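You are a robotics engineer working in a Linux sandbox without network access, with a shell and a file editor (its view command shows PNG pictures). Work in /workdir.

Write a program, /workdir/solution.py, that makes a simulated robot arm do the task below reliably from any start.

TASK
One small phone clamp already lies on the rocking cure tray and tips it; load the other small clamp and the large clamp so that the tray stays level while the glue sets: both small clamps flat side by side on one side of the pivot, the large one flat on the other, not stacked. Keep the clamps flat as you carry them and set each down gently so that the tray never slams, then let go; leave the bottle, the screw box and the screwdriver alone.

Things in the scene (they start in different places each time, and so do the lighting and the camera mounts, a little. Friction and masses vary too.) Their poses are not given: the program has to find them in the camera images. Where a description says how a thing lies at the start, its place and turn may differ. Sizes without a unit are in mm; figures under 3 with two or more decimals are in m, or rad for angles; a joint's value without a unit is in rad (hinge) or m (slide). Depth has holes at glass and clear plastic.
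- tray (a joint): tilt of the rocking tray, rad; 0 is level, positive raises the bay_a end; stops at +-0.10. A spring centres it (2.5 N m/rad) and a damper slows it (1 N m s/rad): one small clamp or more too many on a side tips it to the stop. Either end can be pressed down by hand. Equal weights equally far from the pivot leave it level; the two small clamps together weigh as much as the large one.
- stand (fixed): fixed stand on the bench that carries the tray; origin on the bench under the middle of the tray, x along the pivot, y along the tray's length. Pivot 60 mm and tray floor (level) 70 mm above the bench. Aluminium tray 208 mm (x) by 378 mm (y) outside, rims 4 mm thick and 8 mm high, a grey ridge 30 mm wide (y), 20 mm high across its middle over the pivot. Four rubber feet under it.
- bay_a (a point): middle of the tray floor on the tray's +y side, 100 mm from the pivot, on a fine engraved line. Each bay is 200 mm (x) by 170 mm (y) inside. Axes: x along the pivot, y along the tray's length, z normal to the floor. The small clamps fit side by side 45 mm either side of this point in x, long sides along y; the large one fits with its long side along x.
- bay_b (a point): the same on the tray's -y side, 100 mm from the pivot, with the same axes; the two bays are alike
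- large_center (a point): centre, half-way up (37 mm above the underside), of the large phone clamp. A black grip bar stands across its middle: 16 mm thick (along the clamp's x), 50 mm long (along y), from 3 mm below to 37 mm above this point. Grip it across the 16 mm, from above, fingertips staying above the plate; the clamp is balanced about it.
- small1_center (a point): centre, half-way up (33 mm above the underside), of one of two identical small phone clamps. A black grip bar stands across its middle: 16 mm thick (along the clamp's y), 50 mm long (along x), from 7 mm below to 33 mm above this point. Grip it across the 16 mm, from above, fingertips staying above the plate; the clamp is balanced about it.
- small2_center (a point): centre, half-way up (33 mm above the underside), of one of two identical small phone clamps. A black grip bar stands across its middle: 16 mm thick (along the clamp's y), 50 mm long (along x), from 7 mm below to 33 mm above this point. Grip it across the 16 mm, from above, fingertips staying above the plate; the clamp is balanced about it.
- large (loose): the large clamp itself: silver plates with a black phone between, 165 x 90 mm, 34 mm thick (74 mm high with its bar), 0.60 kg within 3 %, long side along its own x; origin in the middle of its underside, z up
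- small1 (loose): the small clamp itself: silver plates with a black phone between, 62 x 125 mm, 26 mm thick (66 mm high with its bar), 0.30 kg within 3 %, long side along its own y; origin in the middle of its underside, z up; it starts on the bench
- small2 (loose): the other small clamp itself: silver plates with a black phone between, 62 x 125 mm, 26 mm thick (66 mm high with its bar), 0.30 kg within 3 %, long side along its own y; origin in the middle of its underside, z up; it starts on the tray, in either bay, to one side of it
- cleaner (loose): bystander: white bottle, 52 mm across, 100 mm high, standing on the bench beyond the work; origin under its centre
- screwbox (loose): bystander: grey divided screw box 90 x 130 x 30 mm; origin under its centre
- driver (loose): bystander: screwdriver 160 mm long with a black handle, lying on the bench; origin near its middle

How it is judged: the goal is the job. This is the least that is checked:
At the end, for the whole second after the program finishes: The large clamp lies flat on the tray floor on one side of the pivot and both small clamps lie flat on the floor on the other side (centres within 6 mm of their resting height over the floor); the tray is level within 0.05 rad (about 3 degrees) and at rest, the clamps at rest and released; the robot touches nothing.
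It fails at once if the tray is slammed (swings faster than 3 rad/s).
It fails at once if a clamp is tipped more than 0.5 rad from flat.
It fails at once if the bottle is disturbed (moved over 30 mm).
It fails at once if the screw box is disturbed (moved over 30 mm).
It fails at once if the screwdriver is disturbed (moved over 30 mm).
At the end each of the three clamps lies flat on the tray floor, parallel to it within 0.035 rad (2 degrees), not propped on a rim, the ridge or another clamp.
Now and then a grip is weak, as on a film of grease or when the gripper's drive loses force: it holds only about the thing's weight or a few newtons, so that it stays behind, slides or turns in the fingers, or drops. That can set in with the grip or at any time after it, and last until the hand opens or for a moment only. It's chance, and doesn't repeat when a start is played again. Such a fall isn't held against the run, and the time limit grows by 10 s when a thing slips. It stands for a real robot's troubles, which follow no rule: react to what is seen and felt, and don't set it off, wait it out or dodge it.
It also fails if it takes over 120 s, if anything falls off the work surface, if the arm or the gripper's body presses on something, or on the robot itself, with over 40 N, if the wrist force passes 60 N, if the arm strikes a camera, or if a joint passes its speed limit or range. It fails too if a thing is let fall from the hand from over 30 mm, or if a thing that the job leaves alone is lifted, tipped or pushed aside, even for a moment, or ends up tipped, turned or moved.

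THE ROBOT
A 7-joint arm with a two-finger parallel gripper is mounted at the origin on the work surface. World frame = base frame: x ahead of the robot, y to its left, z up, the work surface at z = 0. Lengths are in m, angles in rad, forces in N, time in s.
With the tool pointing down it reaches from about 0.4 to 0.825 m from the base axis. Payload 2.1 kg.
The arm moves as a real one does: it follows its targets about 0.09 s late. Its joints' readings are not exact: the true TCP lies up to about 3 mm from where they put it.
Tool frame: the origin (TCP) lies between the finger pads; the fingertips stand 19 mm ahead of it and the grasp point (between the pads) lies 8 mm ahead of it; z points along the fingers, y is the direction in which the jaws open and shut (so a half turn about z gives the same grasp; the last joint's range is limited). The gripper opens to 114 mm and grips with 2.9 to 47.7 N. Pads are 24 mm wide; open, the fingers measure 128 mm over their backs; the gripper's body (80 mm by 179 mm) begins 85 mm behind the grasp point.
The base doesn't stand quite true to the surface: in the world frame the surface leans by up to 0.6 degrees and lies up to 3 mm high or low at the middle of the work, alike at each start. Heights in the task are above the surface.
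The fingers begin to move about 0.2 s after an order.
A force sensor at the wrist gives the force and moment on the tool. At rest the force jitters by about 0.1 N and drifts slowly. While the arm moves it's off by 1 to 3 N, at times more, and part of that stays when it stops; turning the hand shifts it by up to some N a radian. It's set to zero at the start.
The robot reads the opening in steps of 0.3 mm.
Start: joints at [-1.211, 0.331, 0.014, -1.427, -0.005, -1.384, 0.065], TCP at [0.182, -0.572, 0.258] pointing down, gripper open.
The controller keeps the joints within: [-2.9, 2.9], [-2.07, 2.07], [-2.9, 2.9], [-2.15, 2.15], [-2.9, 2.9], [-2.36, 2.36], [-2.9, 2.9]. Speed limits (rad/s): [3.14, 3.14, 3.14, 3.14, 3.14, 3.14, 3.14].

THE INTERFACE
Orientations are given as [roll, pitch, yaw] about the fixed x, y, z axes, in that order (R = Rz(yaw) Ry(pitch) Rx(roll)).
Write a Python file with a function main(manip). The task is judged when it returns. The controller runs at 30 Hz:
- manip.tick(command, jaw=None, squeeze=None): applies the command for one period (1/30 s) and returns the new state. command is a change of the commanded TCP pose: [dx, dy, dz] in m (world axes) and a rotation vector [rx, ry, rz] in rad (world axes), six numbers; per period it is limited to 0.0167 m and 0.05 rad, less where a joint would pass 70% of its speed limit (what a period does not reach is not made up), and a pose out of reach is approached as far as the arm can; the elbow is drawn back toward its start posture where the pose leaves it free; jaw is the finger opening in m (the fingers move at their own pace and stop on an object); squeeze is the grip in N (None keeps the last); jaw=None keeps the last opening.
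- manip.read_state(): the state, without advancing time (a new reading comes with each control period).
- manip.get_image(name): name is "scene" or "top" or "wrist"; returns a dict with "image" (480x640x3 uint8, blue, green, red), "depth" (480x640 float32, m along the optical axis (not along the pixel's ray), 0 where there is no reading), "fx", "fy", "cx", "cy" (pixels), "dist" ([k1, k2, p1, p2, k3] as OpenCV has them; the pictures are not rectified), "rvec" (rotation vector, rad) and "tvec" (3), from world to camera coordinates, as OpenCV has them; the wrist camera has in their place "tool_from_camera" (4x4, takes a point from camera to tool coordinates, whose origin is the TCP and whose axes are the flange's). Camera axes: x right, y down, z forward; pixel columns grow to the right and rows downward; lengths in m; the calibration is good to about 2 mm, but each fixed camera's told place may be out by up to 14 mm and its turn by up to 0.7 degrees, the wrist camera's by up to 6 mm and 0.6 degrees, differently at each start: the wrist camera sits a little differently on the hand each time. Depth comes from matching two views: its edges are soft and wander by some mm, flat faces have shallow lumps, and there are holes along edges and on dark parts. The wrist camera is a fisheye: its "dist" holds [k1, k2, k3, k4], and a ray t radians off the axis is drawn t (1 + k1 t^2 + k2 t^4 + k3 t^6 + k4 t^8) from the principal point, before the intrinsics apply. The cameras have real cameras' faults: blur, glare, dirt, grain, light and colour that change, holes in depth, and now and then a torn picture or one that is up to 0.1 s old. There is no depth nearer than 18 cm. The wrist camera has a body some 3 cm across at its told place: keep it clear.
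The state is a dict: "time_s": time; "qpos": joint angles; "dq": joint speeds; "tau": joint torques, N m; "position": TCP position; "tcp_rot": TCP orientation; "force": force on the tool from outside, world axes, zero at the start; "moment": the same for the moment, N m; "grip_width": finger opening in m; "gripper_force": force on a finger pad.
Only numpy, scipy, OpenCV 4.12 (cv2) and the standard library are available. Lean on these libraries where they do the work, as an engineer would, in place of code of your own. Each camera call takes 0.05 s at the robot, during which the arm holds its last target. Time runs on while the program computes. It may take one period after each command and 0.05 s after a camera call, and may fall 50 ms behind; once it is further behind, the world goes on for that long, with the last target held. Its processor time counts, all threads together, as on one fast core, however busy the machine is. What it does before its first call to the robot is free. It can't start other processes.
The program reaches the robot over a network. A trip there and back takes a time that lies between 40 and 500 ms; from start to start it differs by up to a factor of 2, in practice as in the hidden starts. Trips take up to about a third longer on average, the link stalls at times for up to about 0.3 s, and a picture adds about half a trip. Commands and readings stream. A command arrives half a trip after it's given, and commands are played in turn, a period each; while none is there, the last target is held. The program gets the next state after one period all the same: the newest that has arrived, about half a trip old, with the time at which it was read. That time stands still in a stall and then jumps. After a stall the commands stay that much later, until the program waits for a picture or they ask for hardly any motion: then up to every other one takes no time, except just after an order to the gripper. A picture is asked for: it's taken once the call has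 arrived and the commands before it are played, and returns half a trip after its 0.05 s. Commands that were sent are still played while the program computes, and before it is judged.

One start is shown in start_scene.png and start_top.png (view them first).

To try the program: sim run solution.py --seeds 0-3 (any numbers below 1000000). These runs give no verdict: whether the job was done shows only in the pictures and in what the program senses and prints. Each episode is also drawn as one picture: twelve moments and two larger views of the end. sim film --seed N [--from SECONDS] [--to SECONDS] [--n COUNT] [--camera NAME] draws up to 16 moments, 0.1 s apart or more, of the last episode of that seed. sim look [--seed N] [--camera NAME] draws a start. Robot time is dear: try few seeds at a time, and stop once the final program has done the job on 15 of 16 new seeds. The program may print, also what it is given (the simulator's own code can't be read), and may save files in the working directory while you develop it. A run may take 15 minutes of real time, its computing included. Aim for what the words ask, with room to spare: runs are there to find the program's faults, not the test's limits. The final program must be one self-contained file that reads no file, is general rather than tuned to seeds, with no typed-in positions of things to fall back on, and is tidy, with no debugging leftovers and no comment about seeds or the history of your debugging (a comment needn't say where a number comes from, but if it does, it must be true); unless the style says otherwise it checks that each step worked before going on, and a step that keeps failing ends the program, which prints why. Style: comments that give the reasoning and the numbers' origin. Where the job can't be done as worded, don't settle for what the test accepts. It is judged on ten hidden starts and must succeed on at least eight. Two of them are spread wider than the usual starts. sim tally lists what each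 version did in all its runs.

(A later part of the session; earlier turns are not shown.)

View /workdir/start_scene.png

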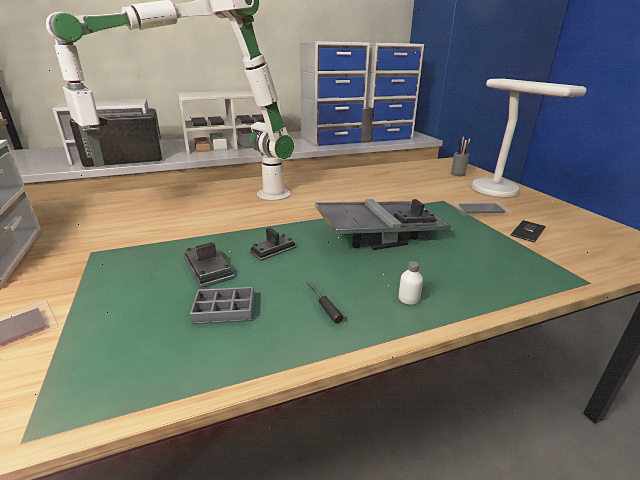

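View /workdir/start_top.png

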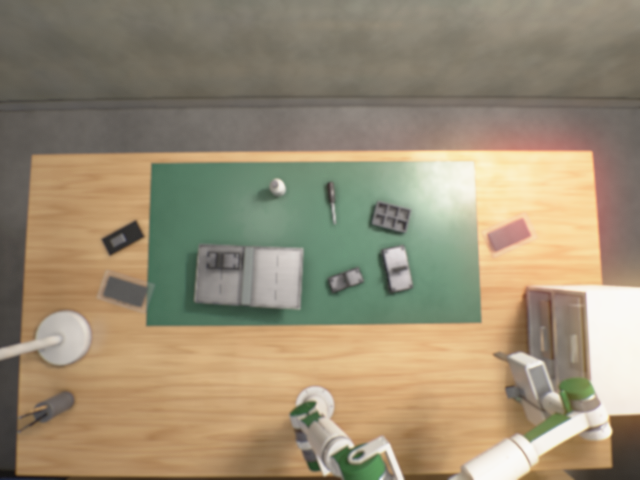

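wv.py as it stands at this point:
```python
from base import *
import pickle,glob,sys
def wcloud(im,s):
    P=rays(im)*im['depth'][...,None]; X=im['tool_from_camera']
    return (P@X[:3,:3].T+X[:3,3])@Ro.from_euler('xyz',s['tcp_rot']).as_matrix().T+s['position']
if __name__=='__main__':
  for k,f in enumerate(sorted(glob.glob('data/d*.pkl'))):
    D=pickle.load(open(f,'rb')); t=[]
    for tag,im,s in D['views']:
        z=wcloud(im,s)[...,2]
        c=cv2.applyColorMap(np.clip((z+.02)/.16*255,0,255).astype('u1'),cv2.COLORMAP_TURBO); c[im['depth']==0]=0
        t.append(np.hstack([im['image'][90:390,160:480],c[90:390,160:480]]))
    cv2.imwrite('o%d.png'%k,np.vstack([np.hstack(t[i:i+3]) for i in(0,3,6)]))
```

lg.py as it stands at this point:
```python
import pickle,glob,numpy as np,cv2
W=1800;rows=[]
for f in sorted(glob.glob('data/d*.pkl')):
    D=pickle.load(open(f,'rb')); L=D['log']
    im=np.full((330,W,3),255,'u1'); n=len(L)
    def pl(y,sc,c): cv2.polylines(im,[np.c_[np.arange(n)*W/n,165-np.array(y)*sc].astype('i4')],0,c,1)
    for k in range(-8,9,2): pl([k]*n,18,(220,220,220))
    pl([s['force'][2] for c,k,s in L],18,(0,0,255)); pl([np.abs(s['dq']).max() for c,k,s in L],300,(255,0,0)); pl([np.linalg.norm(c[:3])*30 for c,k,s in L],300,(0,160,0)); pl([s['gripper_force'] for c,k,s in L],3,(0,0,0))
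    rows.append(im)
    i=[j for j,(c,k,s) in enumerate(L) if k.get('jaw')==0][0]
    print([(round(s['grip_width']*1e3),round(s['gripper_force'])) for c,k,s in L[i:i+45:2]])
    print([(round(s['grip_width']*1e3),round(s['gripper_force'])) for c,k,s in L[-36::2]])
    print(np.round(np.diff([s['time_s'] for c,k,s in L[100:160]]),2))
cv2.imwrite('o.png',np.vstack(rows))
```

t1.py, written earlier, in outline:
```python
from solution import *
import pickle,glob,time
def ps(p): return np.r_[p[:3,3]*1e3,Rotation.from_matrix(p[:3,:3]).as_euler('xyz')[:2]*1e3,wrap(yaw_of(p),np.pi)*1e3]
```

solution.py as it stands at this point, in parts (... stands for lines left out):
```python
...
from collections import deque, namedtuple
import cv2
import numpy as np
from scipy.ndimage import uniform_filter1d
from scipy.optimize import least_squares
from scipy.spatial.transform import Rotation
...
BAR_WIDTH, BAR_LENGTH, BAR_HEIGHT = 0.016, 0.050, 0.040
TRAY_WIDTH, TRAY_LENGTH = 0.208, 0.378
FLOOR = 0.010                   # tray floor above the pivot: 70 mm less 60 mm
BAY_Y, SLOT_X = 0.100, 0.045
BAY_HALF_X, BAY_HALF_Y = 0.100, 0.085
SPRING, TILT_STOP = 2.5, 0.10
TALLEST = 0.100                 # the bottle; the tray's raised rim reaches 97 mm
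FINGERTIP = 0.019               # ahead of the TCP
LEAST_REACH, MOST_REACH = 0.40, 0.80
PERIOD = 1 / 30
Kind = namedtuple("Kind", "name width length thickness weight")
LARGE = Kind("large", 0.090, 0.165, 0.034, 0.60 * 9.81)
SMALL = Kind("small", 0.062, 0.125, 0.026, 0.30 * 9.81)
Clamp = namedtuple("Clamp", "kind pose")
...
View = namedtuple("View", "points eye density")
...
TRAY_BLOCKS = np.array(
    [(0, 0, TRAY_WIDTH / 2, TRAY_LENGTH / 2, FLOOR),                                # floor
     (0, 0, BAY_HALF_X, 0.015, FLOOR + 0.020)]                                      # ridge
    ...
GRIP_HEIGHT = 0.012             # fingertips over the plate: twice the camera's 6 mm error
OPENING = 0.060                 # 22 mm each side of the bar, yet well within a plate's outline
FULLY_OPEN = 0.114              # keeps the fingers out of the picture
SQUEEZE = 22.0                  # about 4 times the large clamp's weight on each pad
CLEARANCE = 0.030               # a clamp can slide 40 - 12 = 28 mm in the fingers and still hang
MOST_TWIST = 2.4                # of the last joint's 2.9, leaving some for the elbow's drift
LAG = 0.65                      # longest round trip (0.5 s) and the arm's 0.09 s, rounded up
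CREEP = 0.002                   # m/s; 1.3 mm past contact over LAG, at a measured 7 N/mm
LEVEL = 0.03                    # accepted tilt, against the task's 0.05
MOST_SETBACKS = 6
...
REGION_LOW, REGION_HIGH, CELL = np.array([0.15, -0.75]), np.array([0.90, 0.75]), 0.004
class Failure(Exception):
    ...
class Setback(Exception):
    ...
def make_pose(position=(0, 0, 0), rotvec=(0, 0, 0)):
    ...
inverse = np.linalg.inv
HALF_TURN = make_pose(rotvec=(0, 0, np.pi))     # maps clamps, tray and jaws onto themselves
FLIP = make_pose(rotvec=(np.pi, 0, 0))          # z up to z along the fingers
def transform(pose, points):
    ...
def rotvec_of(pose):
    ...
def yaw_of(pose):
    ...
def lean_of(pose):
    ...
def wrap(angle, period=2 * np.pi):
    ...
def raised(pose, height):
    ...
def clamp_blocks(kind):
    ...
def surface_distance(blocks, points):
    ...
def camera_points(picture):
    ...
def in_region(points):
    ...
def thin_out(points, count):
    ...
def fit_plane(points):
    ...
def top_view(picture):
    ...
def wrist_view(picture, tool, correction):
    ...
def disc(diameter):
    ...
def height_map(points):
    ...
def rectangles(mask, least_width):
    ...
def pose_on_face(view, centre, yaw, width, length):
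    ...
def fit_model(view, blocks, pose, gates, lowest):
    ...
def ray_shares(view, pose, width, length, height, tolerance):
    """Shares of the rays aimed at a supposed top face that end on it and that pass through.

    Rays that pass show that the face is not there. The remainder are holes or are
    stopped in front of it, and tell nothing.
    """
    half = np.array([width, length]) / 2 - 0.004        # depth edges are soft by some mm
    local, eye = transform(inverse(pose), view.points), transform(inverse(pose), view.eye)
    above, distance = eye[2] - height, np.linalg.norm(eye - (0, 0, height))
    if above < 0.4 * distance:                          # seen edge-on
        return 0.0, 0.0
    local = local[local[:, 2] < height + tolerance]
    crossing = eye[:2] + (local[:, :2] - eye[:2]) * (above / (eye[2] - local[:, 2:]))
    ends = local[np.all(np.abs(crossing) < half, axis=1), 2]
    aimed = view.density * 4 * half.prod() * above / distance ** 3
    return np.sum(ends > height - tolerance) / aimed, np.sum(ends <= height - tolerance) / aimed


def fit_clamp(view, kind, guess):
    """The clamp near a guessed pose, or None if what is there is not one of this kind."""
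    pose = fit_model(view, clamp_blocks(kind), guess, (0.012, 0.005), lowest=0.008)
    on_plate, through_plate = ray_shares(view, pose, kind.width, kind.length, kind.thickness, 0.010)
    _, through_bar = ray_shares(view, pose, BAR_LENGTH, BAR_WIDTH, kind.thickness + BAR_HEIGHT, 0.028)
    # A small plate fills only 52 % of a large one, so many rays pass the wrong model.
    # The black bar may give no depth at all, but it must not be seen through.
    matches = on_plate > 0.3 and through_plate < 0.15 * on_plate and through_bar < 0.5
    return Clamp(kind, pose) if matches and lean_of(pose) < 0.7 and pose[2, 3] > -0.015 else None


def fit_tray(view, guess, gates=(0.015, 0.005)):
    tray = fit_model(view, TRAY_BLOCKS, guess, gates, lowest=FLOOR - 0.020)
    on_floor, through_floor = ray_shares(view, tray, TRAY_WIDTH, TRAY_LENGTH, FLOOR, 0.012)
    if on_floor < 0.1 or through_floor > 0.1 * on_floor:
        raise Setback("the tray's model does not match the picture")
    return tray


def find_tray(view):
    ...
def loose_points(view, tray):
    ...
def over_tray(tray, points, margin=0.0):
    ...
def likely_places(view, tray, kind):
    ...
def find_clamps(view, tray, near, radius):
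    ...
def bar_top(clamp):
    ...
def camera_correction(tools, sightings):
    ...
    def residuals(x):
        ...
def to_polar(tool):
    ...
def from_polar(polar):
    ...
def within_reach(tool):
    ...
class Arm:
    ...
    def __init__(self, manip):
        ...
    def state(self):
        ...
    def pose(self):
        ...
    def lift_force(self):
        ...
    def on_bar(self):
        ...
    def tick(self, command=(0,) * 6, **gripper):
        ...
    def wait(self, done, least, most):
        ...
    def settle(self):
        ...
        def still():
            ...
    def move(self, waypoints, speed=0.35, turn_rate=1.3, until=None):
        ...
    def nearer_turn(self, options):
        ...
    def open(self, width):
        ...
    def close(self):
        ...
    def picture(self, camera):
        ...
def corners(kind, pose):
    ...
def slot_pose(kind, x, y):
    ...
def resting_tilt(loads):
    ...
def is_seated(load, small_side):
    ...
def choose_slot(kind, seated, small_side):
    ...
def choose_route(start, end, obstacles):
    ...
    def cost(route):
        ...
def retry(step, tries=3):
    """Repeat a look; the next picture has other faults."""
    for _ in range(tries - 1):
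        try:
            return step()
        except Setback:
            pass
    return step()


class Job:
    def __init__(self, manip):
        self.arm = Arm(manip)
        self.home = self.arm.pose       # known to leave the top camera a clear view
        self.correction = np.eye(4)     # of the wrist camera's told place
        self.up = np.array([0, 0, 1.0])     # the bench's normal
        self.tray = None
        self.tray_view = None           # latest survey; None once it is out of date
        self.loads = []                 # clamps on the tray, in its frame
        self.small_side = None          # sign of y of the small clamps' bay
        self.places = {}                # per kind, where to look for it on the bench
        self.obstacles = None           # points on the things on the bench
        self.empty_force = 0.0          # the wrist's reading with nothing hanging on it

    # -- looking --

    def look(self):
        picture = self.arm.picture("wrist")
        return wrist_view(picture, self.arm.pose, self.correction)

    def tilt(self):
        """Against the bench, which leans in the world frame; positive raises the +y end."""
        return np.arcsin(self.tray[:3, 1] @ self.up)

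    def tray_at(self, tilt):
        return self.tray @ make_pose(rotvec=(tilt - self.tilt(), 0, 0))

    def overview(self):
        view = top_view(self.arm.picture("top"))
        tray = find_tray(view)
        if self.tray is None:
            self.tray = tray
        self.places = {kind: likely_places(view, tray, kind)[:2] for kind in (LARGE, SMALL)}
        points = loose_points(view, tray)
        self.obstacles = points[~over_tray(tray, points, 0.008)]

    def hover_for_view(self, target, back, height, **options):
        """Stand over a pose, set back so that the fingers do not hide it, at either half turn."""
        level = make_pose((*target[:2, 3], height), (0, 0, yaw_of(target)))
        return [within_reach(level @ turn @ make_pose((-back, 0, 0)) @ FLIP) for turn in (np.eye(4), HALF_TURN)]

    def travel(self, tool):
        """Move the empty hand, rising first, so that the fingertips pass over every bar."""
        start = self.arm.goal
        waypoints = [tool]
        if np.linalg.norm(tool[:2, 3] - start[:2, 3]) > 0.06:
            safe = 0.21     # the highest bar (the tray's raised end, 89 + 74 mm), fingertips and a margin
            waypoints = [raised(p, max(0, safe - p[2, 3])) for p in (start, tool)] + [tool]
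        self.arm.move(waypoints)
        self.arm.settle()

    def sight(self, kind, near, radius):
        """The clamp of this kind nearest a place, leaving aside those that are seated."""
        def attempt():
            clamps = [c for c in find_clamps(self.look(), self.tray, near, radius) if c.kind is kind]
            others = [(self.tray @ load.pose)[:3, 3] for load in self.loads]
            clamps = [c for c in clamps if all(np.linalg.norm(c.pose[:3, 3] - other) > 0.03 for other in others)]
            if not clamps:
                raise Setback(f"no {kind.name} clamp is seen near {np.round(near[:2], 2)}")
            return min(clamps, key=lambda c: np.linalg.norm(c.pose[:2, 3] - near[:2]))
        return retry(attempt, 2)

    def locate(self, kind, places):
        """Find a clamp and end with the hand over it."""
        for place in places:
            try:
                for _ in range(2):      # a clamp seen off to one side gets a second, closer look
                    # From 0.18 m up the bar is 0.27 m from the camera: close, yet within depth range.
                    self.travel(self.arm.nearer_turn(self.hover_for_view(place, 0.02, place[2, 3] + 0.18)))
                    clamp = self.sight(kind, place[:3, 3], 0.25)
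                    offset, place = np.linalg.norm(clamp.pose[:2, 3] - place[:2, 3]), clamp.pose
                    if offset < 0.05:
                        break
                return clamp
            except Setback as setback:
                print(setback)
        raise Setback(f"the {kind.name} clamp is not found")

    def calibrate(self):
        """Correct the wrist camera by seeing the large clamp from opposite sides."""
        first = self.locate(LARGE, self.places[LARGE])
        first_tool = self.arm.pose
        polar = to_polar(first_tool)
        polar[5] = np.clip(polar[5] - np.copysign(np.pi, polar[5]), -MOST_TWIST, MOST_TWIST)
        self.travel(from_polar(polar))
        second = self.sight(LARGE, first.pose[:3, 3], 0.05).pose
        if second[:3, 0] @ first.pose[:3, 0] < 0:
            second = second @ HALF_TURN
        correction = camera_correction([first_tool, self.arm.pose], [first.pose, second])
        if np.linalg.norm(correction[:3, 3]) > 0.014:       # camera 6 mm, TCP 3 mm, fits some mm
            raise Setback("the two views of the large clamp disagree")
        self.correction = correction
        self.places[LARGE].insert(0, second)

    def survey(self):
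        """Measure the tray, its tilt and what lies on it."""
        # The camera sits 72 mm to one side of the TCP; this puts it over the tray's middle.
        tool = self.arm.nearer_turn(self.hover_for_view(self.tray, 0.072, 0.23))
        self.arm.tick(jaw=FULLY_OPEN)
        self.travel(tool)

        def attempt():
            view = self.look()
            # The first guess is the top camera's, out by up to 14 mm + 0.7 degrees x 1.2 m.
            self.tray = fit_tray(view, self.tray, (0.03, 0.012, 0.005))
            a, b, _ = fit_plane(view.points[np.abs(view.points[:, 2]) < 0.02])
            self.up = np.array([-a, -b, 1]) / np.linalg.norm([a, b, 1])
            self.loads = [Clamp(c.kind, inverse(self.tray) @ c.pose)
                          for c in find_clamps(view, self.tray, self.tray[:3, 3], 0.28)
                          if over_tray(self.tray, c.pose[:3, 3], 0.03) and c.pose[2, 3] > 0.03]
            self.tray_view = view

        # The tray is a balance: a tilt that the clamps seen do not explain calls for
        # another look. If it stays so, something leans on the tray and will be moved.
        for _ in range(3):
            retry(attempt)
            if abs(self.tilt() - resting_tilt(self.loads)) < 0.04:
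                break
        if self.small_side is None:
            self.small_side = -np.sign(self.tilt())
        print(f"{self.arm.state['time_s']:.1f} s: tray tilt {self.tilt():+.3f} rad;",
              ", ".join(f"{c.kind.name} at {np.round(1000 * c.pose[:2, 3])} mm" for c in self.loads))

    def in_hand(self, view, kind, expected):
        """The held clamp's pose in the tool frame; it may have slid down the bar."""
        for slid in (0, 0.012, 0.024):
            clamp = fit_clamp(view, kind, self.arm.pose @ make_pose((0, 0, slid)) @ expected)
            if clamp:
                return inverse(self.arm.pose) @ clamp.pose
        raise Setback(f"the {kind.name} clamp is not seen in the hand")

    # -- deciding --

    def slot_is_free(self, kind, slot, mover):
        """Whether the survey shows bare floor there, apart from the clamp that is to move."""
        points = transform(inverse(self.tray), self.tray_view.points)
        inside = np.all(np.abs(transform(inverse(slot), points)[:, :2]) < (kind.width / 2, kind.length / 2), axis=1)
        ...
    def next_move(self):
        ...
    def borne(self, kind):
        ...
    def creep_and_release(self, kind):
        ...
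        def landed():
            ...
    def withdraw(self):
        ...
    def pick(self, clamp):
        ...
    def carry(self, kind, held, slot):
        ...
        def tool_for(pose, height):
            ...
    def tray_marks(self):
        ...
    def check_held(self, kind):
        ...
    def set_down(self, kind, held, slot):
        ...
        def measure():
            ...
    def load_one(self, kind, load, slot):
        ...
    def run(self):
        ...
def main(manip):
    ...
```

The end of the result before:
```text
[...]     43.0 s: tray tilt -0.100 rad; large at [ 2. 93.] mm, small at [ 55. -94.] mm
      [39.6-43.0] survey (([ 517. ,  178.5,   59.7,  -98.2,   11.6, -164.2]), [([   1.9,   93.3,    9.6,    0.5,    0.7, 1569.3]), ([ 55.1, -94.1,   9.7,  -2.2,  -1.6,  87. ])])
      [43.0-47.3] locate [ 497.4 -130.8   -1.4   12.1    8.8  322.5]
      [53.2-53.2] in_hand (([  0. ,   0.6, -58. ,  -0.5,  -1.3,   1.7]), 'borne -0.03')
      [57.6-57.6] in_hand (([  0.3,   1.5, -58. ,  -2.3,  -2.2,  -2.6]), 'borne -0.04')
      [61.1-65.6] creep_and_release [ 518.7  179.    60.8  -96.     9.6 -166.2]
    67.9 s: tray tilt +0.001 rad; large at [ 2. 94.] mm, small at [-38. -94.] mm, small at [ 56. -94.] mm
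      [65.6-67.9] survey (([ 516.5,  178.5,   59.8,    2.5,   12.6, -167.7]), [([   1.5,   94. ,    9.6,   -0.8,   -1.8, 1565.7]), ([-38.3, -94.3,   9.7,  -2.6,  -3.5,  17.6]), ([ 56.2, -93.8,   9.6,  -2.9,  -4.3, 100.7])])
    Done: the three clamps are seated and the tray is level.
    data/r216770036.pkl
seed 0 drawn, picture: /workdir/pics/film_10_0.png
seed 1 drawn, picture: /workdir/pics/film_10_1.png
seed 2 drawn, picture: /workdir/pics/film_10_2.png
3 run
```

```bash
cd /workdir; cat > lg.py <<'E'
import pickle,glob,numpy as np,cv2,sys
W=1900;rows=[]
for f in sys.argv[1:]:
    D=pickle.load(open(f,'rb')); i0=[i for i,n in D['ev'] if n=='pick'][0]; L=D['log'][i0:]
    im=np.full((330,W,3),255,'u1'); n=len(L)
    def pl(y,sc,c,o=165): cv2.polylines(im,[np.c_[np.arange(n)*W/n,o-np.array(y)*sc].astype('i4')],0,c,1)
    for k in range(-8,9,2): pl([k]*n,18,(220,220,220))
    pl([s['force'][2] for c,k,s in L],18,(0,0,255)); pl([s['position'][2] for c,k,s in L],1200,(255,0,0),330); pl([s['gripper_force'] for c,k,s in L],6,(0,0,0)); pl([s['grip_width'] for c,k,s in L],1000,(0,160,0))
    for j,(i,nm) in enumerate(D['ev']):
        if i>=i0: cv2.putText(im,'|%s %.0f'%(nm[:6],D['log'][min(i,len(D['log'])-1)][2]['time_s']),(int((i-i0)*W/n),300+j%3*12),0,.4,(0,0,0))
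    rows.append(im)
cv2.imwrite('o.png',np.vstack(rows))
E
cat > vw.py <<'E'
from wv import *
D=pickle.load(open(sys.argv[1],'rb')); t=[]
for tag,im,s in D['views']:
    if tag!='wrist' or not float(sys.argv[2])<s['time_s']<float(sys.argv[3]): continue
    z=wcloud(im,s)[...,2]
    c=cv2.applyColorMap(np.clip((z+.02)/.19*255,0,255).astype('u1'),cv2.COLORMAP_TURBO); c[im['depth']==0]=0
    a=np.hstack([im['image'][90:390,160:480],c[90:390,160:480]]); cv2.putText(a,'%.1f'%s['time_s'],(5,15),0,.5,(0,255,255)); t.append(a)
while len(t)%3: t.append(t[0]*0)
cv2.imwrite('w.png',np.vstack([np.hstack(t[i:i+3]) for i in range(0,len(t),3)]))
E
python3 lg.py data/r*.pkl; python3 vw.py data/r216767122.pkl 0 99
```

View /workdir/o.png

View /workdir/w.png

View /workdir/pics/film_10_1.png

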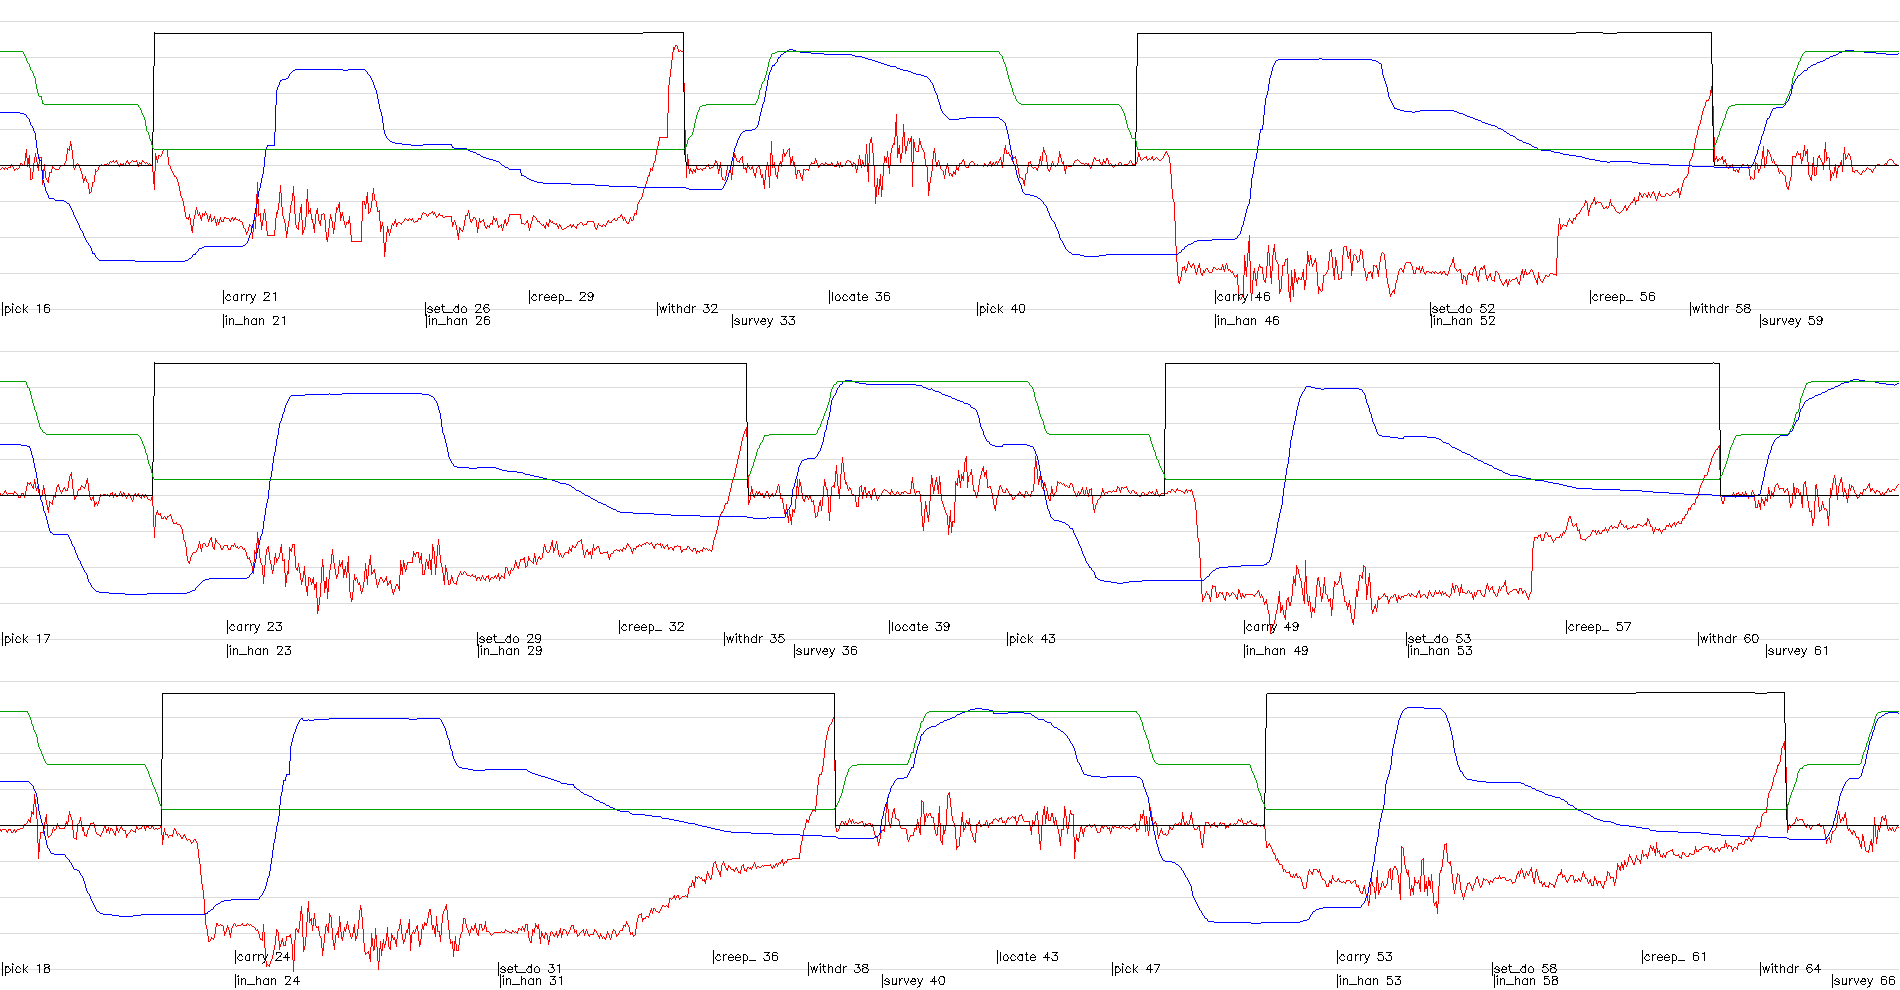

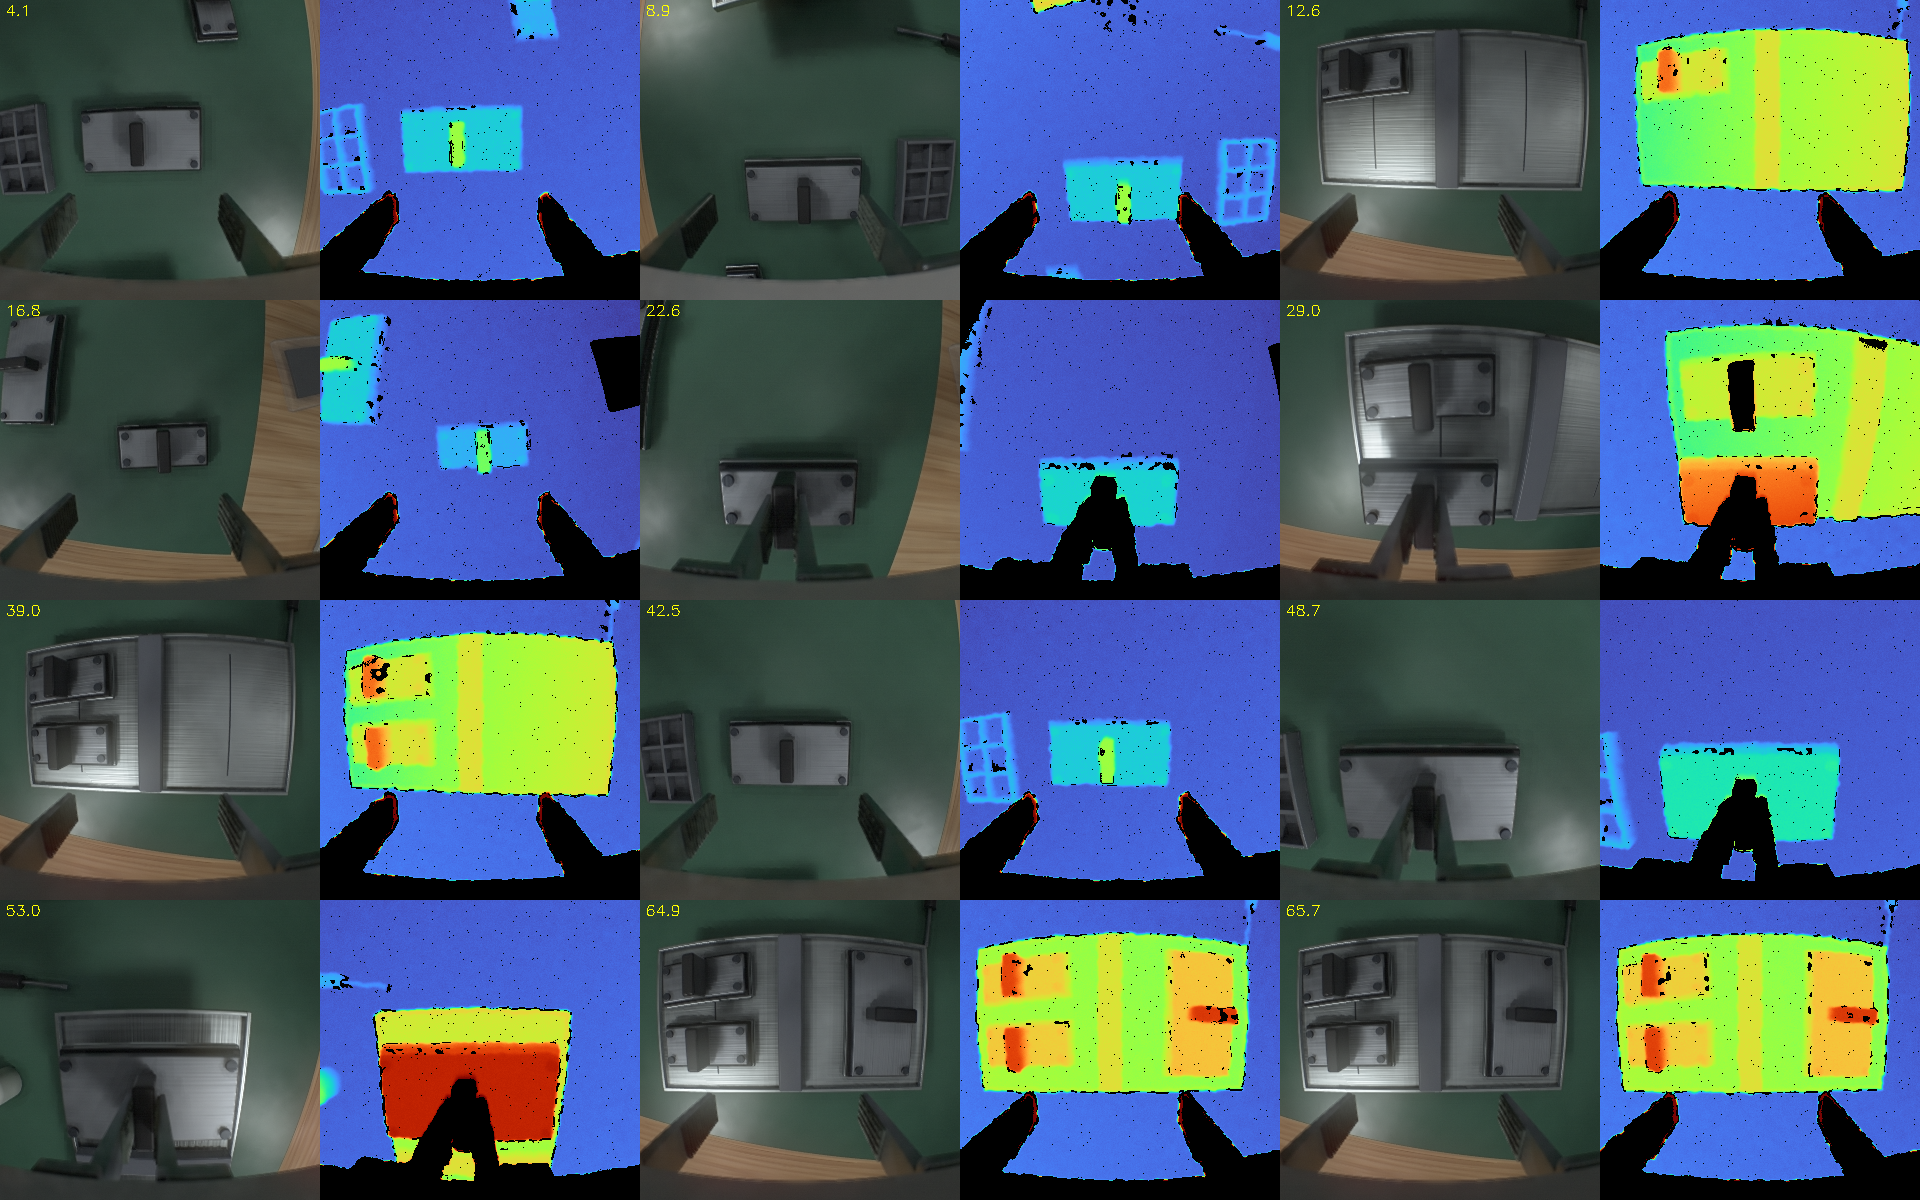

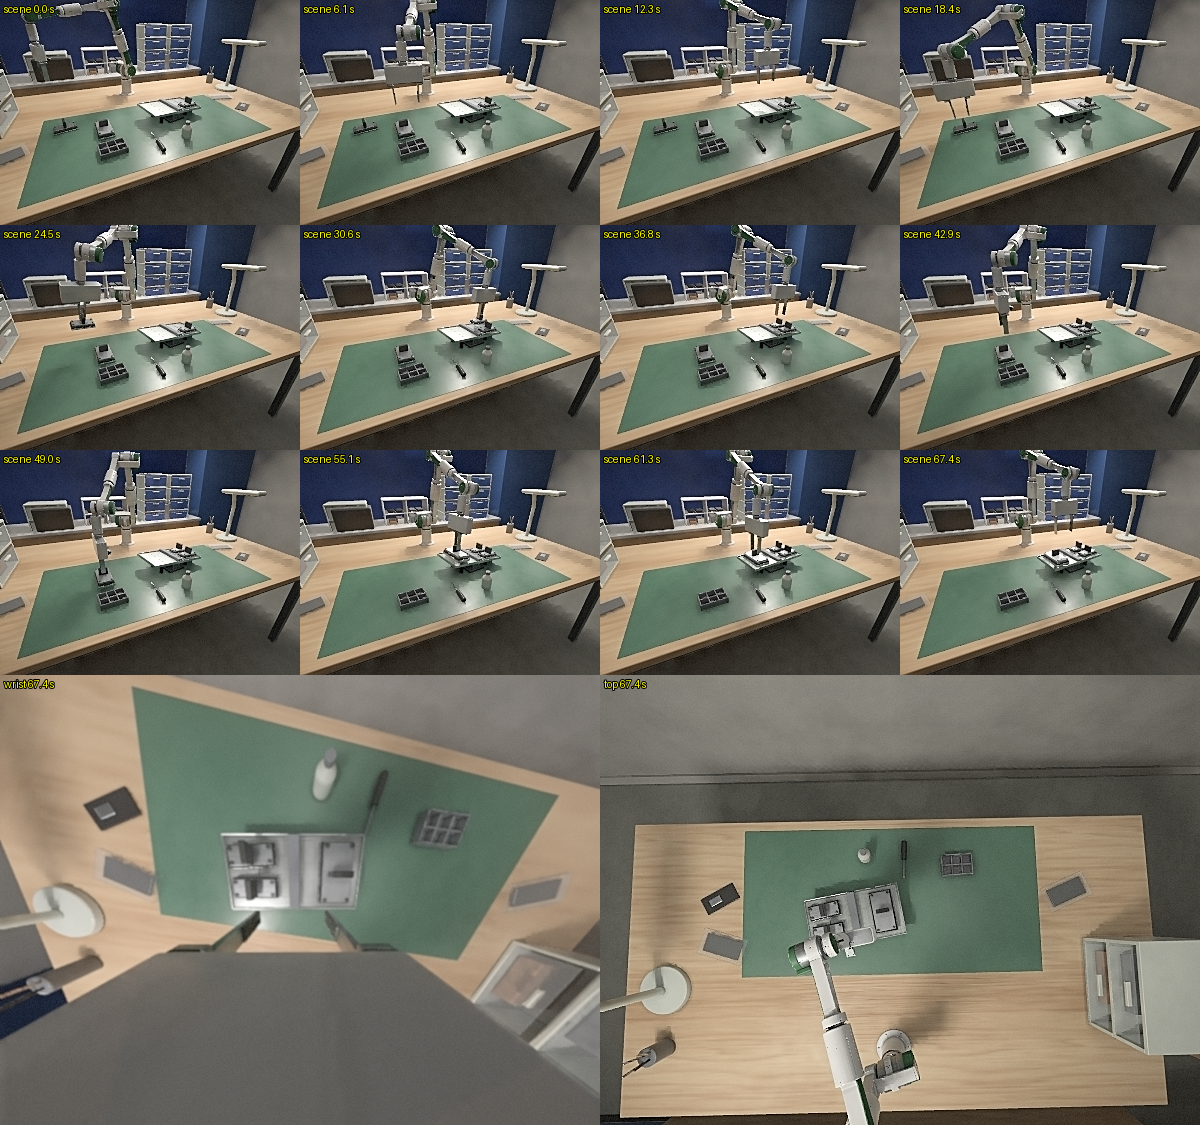

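```bash
cd /workdir; cat > t2.py <<'E'
from t1 import *
import solution as S
np.set_printoptions(precision=2)
D=pickle.load(open('data/r216767122.pkl','rb')); X=make_pose((.0029,.0047,0),(-.0026,.0036,0))
def fc(view,kind,guess):
    pose = fit_model(view, clamp_blocks(kind), guess, (0.012, 0.005), lowest=0.008)
    print('   ',kind.name,ps(guess),ps(pose),np.array(ray_shares(view, pose, kind.width, kind.length, kind.thickness, 0.010)),np.array(ray_shares(view, pose, BAR_LENGTH, BAR_WIDTH, kind.thickness + BAR_HEIGHT, 0.028)))
    return f0(view,kind,guess)
f0=S.fit_clamp; S.fit_clamp=fc
for tag,im,s in D['views']:
    t=s['time_s']
    if tag=='top': T=find_tray(top_view(im)); continue
    v=wrist_view(im,tool(s),X); print(t)
    if 22<t<30:
        for sl in (0,.012,.024): fc(v,SMALL,tool(s)@make_pose((0,0,.057+sl))@FLIP)
    if t>64 or 38<t<40:
        T=fit_tray(v,T,(.03,.012,.005)); find_clamps(v,T,T[:3,3],.28)
# tracking
for f in sorted(glob.glob('data/r*')):
    D=pickle.load(open(f,'rb')); ev=D['ev']; L=D['log']
    for a,b in zip([i for i,n in ev if n=='set_down'],[i for i,n in ev if n=='withdraw']):
        print('track err',(L[b+12][2]['position']-L[a][2]['position']-sum(np.array(l[0][:3]) for l in L[a:b+12]))*1e3)
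E
python3 t2.py
```

```text
4.075
8.9417
12.5833
16.825
22.5583
    small [ 456.83 -491.29   11.02   11.32    6.15  160.82] [ 455.72 -488.18   10.41   12.33    7.52  159.59] [0.57 0.09] [0.   0.02]
    small [ 456.73 -491.17   -0.98   11.32    6.15  160.82] [ 456.17 -492.07   10.33   12.82    7.65  160.29] [0.58 0.08] [0.   0.02]
    small [ 456.64 -491.04  -12.98   11.32    6.15  160.82] [ 461.52 -493.98    3.5    16.5  -282.75  153.07] [0.54 0.02] [0.01 0.06]
28.9667
    small [465.34 246.96 105.15 -69.16 270.42 170.14] [463.88 251.1  104.4  -67.03 269.19 175.81] [0.55 0.08] [0.   0.01]
    small [462.33 245.6   93.62 -69.16 270.42 170.14] [464.04 250.52 104.42 -66.88 269.09 176.62] [0.55 0.08] [0.   0.01]
    small [459.32 244.25  82.08 -69.16 270.42 170.14] [465.76 241.33  99.56  80.3  228.63 212.4 ] [0.49 0.05] [0.02 0.06]
38.9583
    large [470.7  241.02  55.03 -77.94  18.23 131.84] [473.   240.76  54.63 -95.59   7.56 107.47] [0.36 0.48] [0.98 0.  ]
    small [470.77 241.66  63.01 -77.94  18.23 131.84] [468.7  242.7   62.76 -82.97   5.18 173.38] [0.62 0.09] [0.98 0.02]
    large [555.7  260.11  53.62 -80.36 -20.74 245.81] [556.22 260.59  53.38 -96.89   2.51 236.7 ] [0.36 0.47] [0.89 0.  ]
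    small [555.38 260.69  61.59 -80.36 -20.74 245.81] [557.15 263.55  61.46 -84.37   6.4  229.21] [0.61 0.09] [0.9 0. ]
    large [785.43 108.3  -32.85  -8.96 -16.69   0.07] [780.45 108.46 -33.1   -5.81  -9.16  -6.48] [0.81 0.  ] [0.61 0.  ]
    small [785.57 108.23 -24.85  -8.96 -16.69   0.07] [780.53 108.28 -25.06  -8.68  -8.95 -11.98] [0.7 0. ] [0.61 0.  ]
42.4667
48.6583
53.0083
64.925
Traceback (most recent call last):
  File "/workdir/t2.py", line 17, in <module>
    T=fit_tray(v,T,(.03,.012,.005)); find_clamps(v,T,T[:3,3],.28)
  File "/workdir/solution.py", line 275, in fit_tray
    raise Setback("the tray's model does not match the picture")
solution.Setback: the tray's model does not match the picture
```

```bash
cd /workdir; python3 - <<'E'
exec(open('ed.py').read())
rep('''    half = np.array([width, length]) / 2 - 0.004        # depth edges are soft by some mm
''','''    half = np.array([width, length]) / 2 - 0.005        # depth edges are soft by some mm
''')
rep('np.sum(ends > height - tolerance) / aimed, np.sum(ends <= height - tolerance) / aimed','np.sum(np.abs(ends - height) < tolerance / 3) / aimed, np.sum(ends < height - tolerance) / aimed')
rep('''    # A small plate fills only 52 % of a large one, so many rays pass the wrong model.
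''','''    # A small plate fills only 52 % of a large one, so about as many rays pass the wrong
    # model as end on it; soft edges let about a tenth as many pass the right one.
''')
rep('on_plate > 0.3 and through_plate < 0.15 * on_plate','on_plate > 0.3 and through_plate < 0.35 * on_plate')
rep('''    tray = fit_model(view, TRAY_BLOCKS, guess, gates,''','''    """The tray near a guessed pose, however it has tilted since."""
    coarse = View(view.points[::4], view.eye, view.density / 4)
    level = guess @ make_pose(rotvec=(-np.arcsin(guess[2, 1]), 0, 0))
    guess = max((level @ make_pose(rotvec=(tilt, 0, 0)) for tilt in np.linspace(-TILT_STOP, TILT_STOP, 5)),
                key=lambda pose: ray_shares(coarse, pose, TRAY_WIDTH, TRAY_LENGTH, FLOOR, 0.024)[0])
    tray = fit_model(view, TRAY_BLOCKS, guess, gates,''')
rep('on_floor < 0.1 or through_floor > 0.1 * on_floor','on_floor < 0.05 or through_floor > 0.2 * on_floor')
sub('        for slid in (0, 0.012','    # -- deciding','''        guess = self.arm.pose @ expected
        face = pose_on_face(view, guess[:2, 3], yaw_of(guess), kind.width - 0.01, kind.length - 0.01)
        clamp = face is not None and fit_clamp(view, kind, face @ make_pose((0, 0, -kind.thickness)))
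        if not clamp:
            raise Setback(f"the {kind.name} clamp is not seen in the hand")
        return inverse(self.arm.pose) @ clamp.pose

''')
save()
E
cat > t3.py <<'E'
from t1 import *
import solution as S,sys
np.set_printoptions(precision=2)
def fc(view,kind,guess):
    pose = fit_model(view, clamp_blocks(kind), guess, (0.012, 0.005), lowest=0.008); r=f0(view,kind,guess)
    if pose[2,3]>-.015: print('   ',kind.name,bool(r),ps(pose).round(),np.array(ray_shares(view, pose, kind.width, kind.length, kind.thickness, 0.010)),np.array(ray_shares(view, pose, BAR_LENGTH, BAR_WIDTH, kind.thickness + BAR_HEIGHT, 0.028)))
    return r
f0=S.fit_clamp; S.fit_clamp=fc
for f in sys.argv[1:]:
  D=pickle.load(open(f,'rb')); X=np.eye(4)
  for tag,im,s in D['views']:
    t=s['time_s']
    if tag=='top': T=find_tray(top_view(im)); continue
    v=wrist_view(im,tool(s),X); print(t)
    if s['grip_width']<.02:
        k=LARGE if s['force'][2]<-5 else SMALL
        g=tool(s)@make_pose((0,0,.057))@FLIP; face=pose_on_face(v,g[:2,3],yaw_of(g),k.width-.01,k.length-.01); fc(v,k,face@make_pose((0,0,-k.thickness)))
    if over_tray(T,s['position']):
        T=fit_tray(v,T,(.03,.012,.005)); print('    tray',ps(T).round(),np.array(ray_shares(v,T,TRAY_WIDTH,TRAY_LENGTH,FLOOR,.012)))
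        if s['grip_width']>.02: find_clamps(v,T,T[:3,3],.2)
E
python3 t3.py data/r*; sed -i '/^for tag,im/,/^# tracking/d' t2.py; python3 t2.py
```

```text
3.25
7.9583
12.3167
    tray [ 442.  170.   62.  -88.   14. -187.] [0.66 0.  ]
    large False [ 410.  281.   55.  -88.   39. -151.] [0.29 0.44] [0.98 0.  ]
    small True [ 414.  282.   63.  -84.   14. -214.] [0.57 0.07] [0.99 0.  ]
15.4417
21.0583
    small True [ 510. -107.   13.   18.   11.  121.] [0.53 0.07] [0. 0.]
26.4
    small True [ 503.  265.   97.    9.    1. -183.] [0.53 0.07] [0. 0.]
    tray [ 442.  168.   61.  -89.   14. -187.] [0.41 0.  ]
36.1583
    tray [ 442.  170.   62.  -89.   13. -189.] [0.57 0.  ]
    large False [ 413.  281.   55.  -89.   34. -171.] [0.29 0.44] [0.99 0.  ]
    small True [ 414.  282.   63.  -84.   13. -206.] [0.57 0.07] [0.98 0.  ]
    large False [ 507.  262.   54.  -84.   13. -159.] [0.3  0.45] [1.05 0.  ]
    small True [ 509.  263.   62.  -81.   14. -194.] [0.59 0.06] [1. 0.]
    large False [ 521.   17.   48.   17.   91. 1431.] [0.52 0.46] [0.   1.03]
    small False [ 520.   14.   57.   20.   89. 1430.] [0.5  0.49] [0.   1.03]
    large False [363. 101.  46. -85.  31. -20.] [0.85 0.02] [0. 1.]
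    small False [ 359.  101.   54.  -87.   25. -113.] [0.98 0.  ] [0.   1.01]
40.25
46.3083
    large True [ 427. -443.   10.    0.    9. 1326.] [0.64 0.05] [0. 0.]
51.8833
    large True [ 428.   71.  118.   12.   -2. 1378.] [0.64 0.04] [0. 0.]
    tray [ 446.  173.   62.  -92.    3. -188.] [0.2 0. ]
63.1833
    tray [ 442.  170.   62.   19.   13. -189.] [0.35 0.  ]
    large True [ 419.   62.   70.   13.  -19. 1390.] [0.75 0.07] [1.01 0.  ]
    large False [ 507.  262.   65.   21.    5. -179.] [0.31 0.45] [1.02 0.  ]
    small True [ 509.  263.   73.   24.   10. -179.] [0.61 0.06] [1.01 0.  ]
    large False [ 414.  281.   66.   23.   23. -234.] [0.3  0.44] [1. 0.]
    small True [ 414.  282.   74.   27.   18. -201.] [0.6  0.06] [1. 0.]
    large False [ 372.  313.   28. -736.  131. 1473.] [0.24 0.18] [0. 0.]
    small False [ 361.  316.   28. -774.  211. 1547.] [0. 0.] [0. 0.]
4.075
8.9417
12.5833
    tray [525. 149.  63. -89.  11. 188.] [0.66 0.  ]
    large False [555. 266.  54. -93. -11. 208.] [0.29 0.45] [1.07 0.  ]
    small True [554. 268.  62. -84.   9. 242.] [0.57 0.08] [1.01 0.  ]
16.825
22.5583
    small True [ 452. -484.   11.   15.   11.  160.] [0.53 0.08] [0. 0.]
28.9667
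    small True [460. 254. 105. -64. 273. 175.] [0.52 0.06] [0.   0.01]
    tray [525. 148.  62. -89.  12. 184.] [0.49 0.  ]
38.9583
    tray [524. 148.  62. -90.  12. 186.] [0.58 0.  ]
    large False [466. 245.  55. -93.  17. 185.] [0.28 0.46] [1.03 0.  ]
    small True [464. 247.  63. -81.   8. 173.] [0.54 0.07] [0.97 0.  ]
    large False [552. 265.  53. -93.   6. 223.] [0.28 0.45] [0.95 0.  ]
    small True [553. 268.  61. -82.  10. 229.] [0.54 0.07] [0.92 0.  ]
    large False [442. 192.  34. -93.  -8. -33.] [0.36 0.09] [0.   0.83]
    small False [439. 200.  41. -91.   6.  94.] [0.58 0.  ] [0.   0.77]
42.4667
48.6583
    large True [  562.  -284.    11.    -5.    12. -1539.] [0.63 0.05] [0.01 0.  ]
53.0083
    large True [  553.    40.   119.     5.     2. -1380.] [0.63 0.05] [0. 0.]
    tray [532. 146.  63. -88.   7. 189.] [0.18 0.  ]
64.925
    tray [524. 148.  63.  21.  11. 186.] [0.36 0.  ]
    large True [  546.    34.    70.   -12.    19. -1393.] [0.75 0.07] [0.66 0.  ]
    large False [553. 266.  66.  18.  -6. 231.] [0.29 0.45] [1.03 0.  ]
    small True [553. 267.  74.  25.  11. 227.] [0.57 0.08] [0.94 0.01]
    large False [470. 246.  67.  20.  30.  77.] [0.29 0.47] [1.03 0.  ]
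    small True [465. 247.  75.  30.  10. 192.] [0.57 0.07] [0.99 0.  ]
65.7
    tray [524. 148.  62.  21.  12. 186.] [0.36 0.  ]
    large True [  546.    34.    70.   -11.    17. -1397.] [0.76 0.07] [0.79 0.  ]
    large False [465. 245.  67.  17.  17. 163.] [0.29 0.46] [1.01 0.  ]
    small True [465. 246.  75.  27.  12. 169.] [0.57 0.07] [0.99 0.01]
    large False [554. 266.  66.  18. -13. 220.] [0.29 0.45] [1.03 0.  ]
    small True [553. 267.  74.  23.   8. 231.] [0.56 0.08] [1.06 0.  ]
    large False [  418.   215.    26.  -691.   119. -1184.] [0.32 0.22] [0.   0.93]
    small False [  401.   212.    24.  -742.   135. -1134.] [0.28 0.37] [0. 0.]
3.9833
8.8417
13.475
    tray [ 510.  179.   60.   99.   10. -163.] [0.65 0.  ]
    large False [547.  80.  52. 102.   1. -54.] [0.29 0.48] [1.01 0.  ]
    small True [550.  78.  60.  98.   2. -90.] [0.58 0.07] [1.01 0.  ]
17.55
23.7917
    large True [  558.  -404.     8.   -13.    10. -1531.] [0.63 0.05] [0.01 0.  ]
30.6333
    large True [ 538.  275.  116.   -2.   -4. 1410.] [0.62 0.05] [0. 0.]
    tray [ 515.  183.   60.  101.   14. -165.] [0.33 0.  ]
42.9667
    tray [ 510.  179.   60. -101.   11. -164.] [0.45 0.  ]
    large True [ 527.  272.   60.   11.  101. 1406.] [0.76 0.07] [1.04 0.  ]
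    large False [ 547.   79.   70. -103.    9. -104.] [0.32 0.47] [1.03 0.  ]
    small True [ 550.   79.   78. -101.   15.  -81.] [0.63 0.08] [1. 0.]
46.5333
47.2917
53.2167
    small True [ 491. -131.   11.    7.    6.  321.] [0.52 0.07] [0. 0.]
57.5917
    small True [ 456.   98.  115.   -5.   -0. -169.] [0.52 0.07] [0. 0.]
    tray [ 512.  180.   61.  -99.    9. -164.] [0.29 0.  ]
67.8333
    tray [ 510.  180.   60.   -1.   11. -168.] [0.34 0.  ]
    large True [ 527.  272.   69.   11.   -1. 1398.] [0.75 0.07] [1. 0.]
    large False [ 459.   94.   62.    1.   10. -154.] [0.3  0.46] [1.02 0.  ]
    small True [ 457.   93.   70.   -2.    9. -142.] [0.6  0.07] [1. 0.]
    large False [546.  79.  61.   1.   6. -31.] [0.31 0.47] [1.01 0.  ]
    small True [550.  78.  69.  -2.   2. -64.] [0.61 0.07] [0.98 0.  ]
    large False [ 464.  255.   55. -163.  582. -387.] [0.31 0.13] [0.   0.93]
    small False [ 462.  257.   67. -229.  709. -376.] [0.4  0.07] [0.   0.98]
    large False [434. 129.  37.   4.  12.   8.] [0.33 0.04] [0.   0.69]
    small False [427. 122.  45.   1.  18. -95.] [0.54 0.  ] [0.   0.81]
    large False [ 435.  290.   27. -793.  150. 1506.] [0. 0.] [0. 0.]
    small False [ 423.  293.   29. -712.  176. 1509.] [0.23 0.35] [0. 0.]
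track err [0.19 0.08 1.86]
track err [ 0.17 -0.22  0.59]
track err [0.32 0.2  1.14]
track err [ 0.23 -0.6   0.64]
track err [0.74 0.38 1.36]
track err [0.95 0.28 1.08]
```

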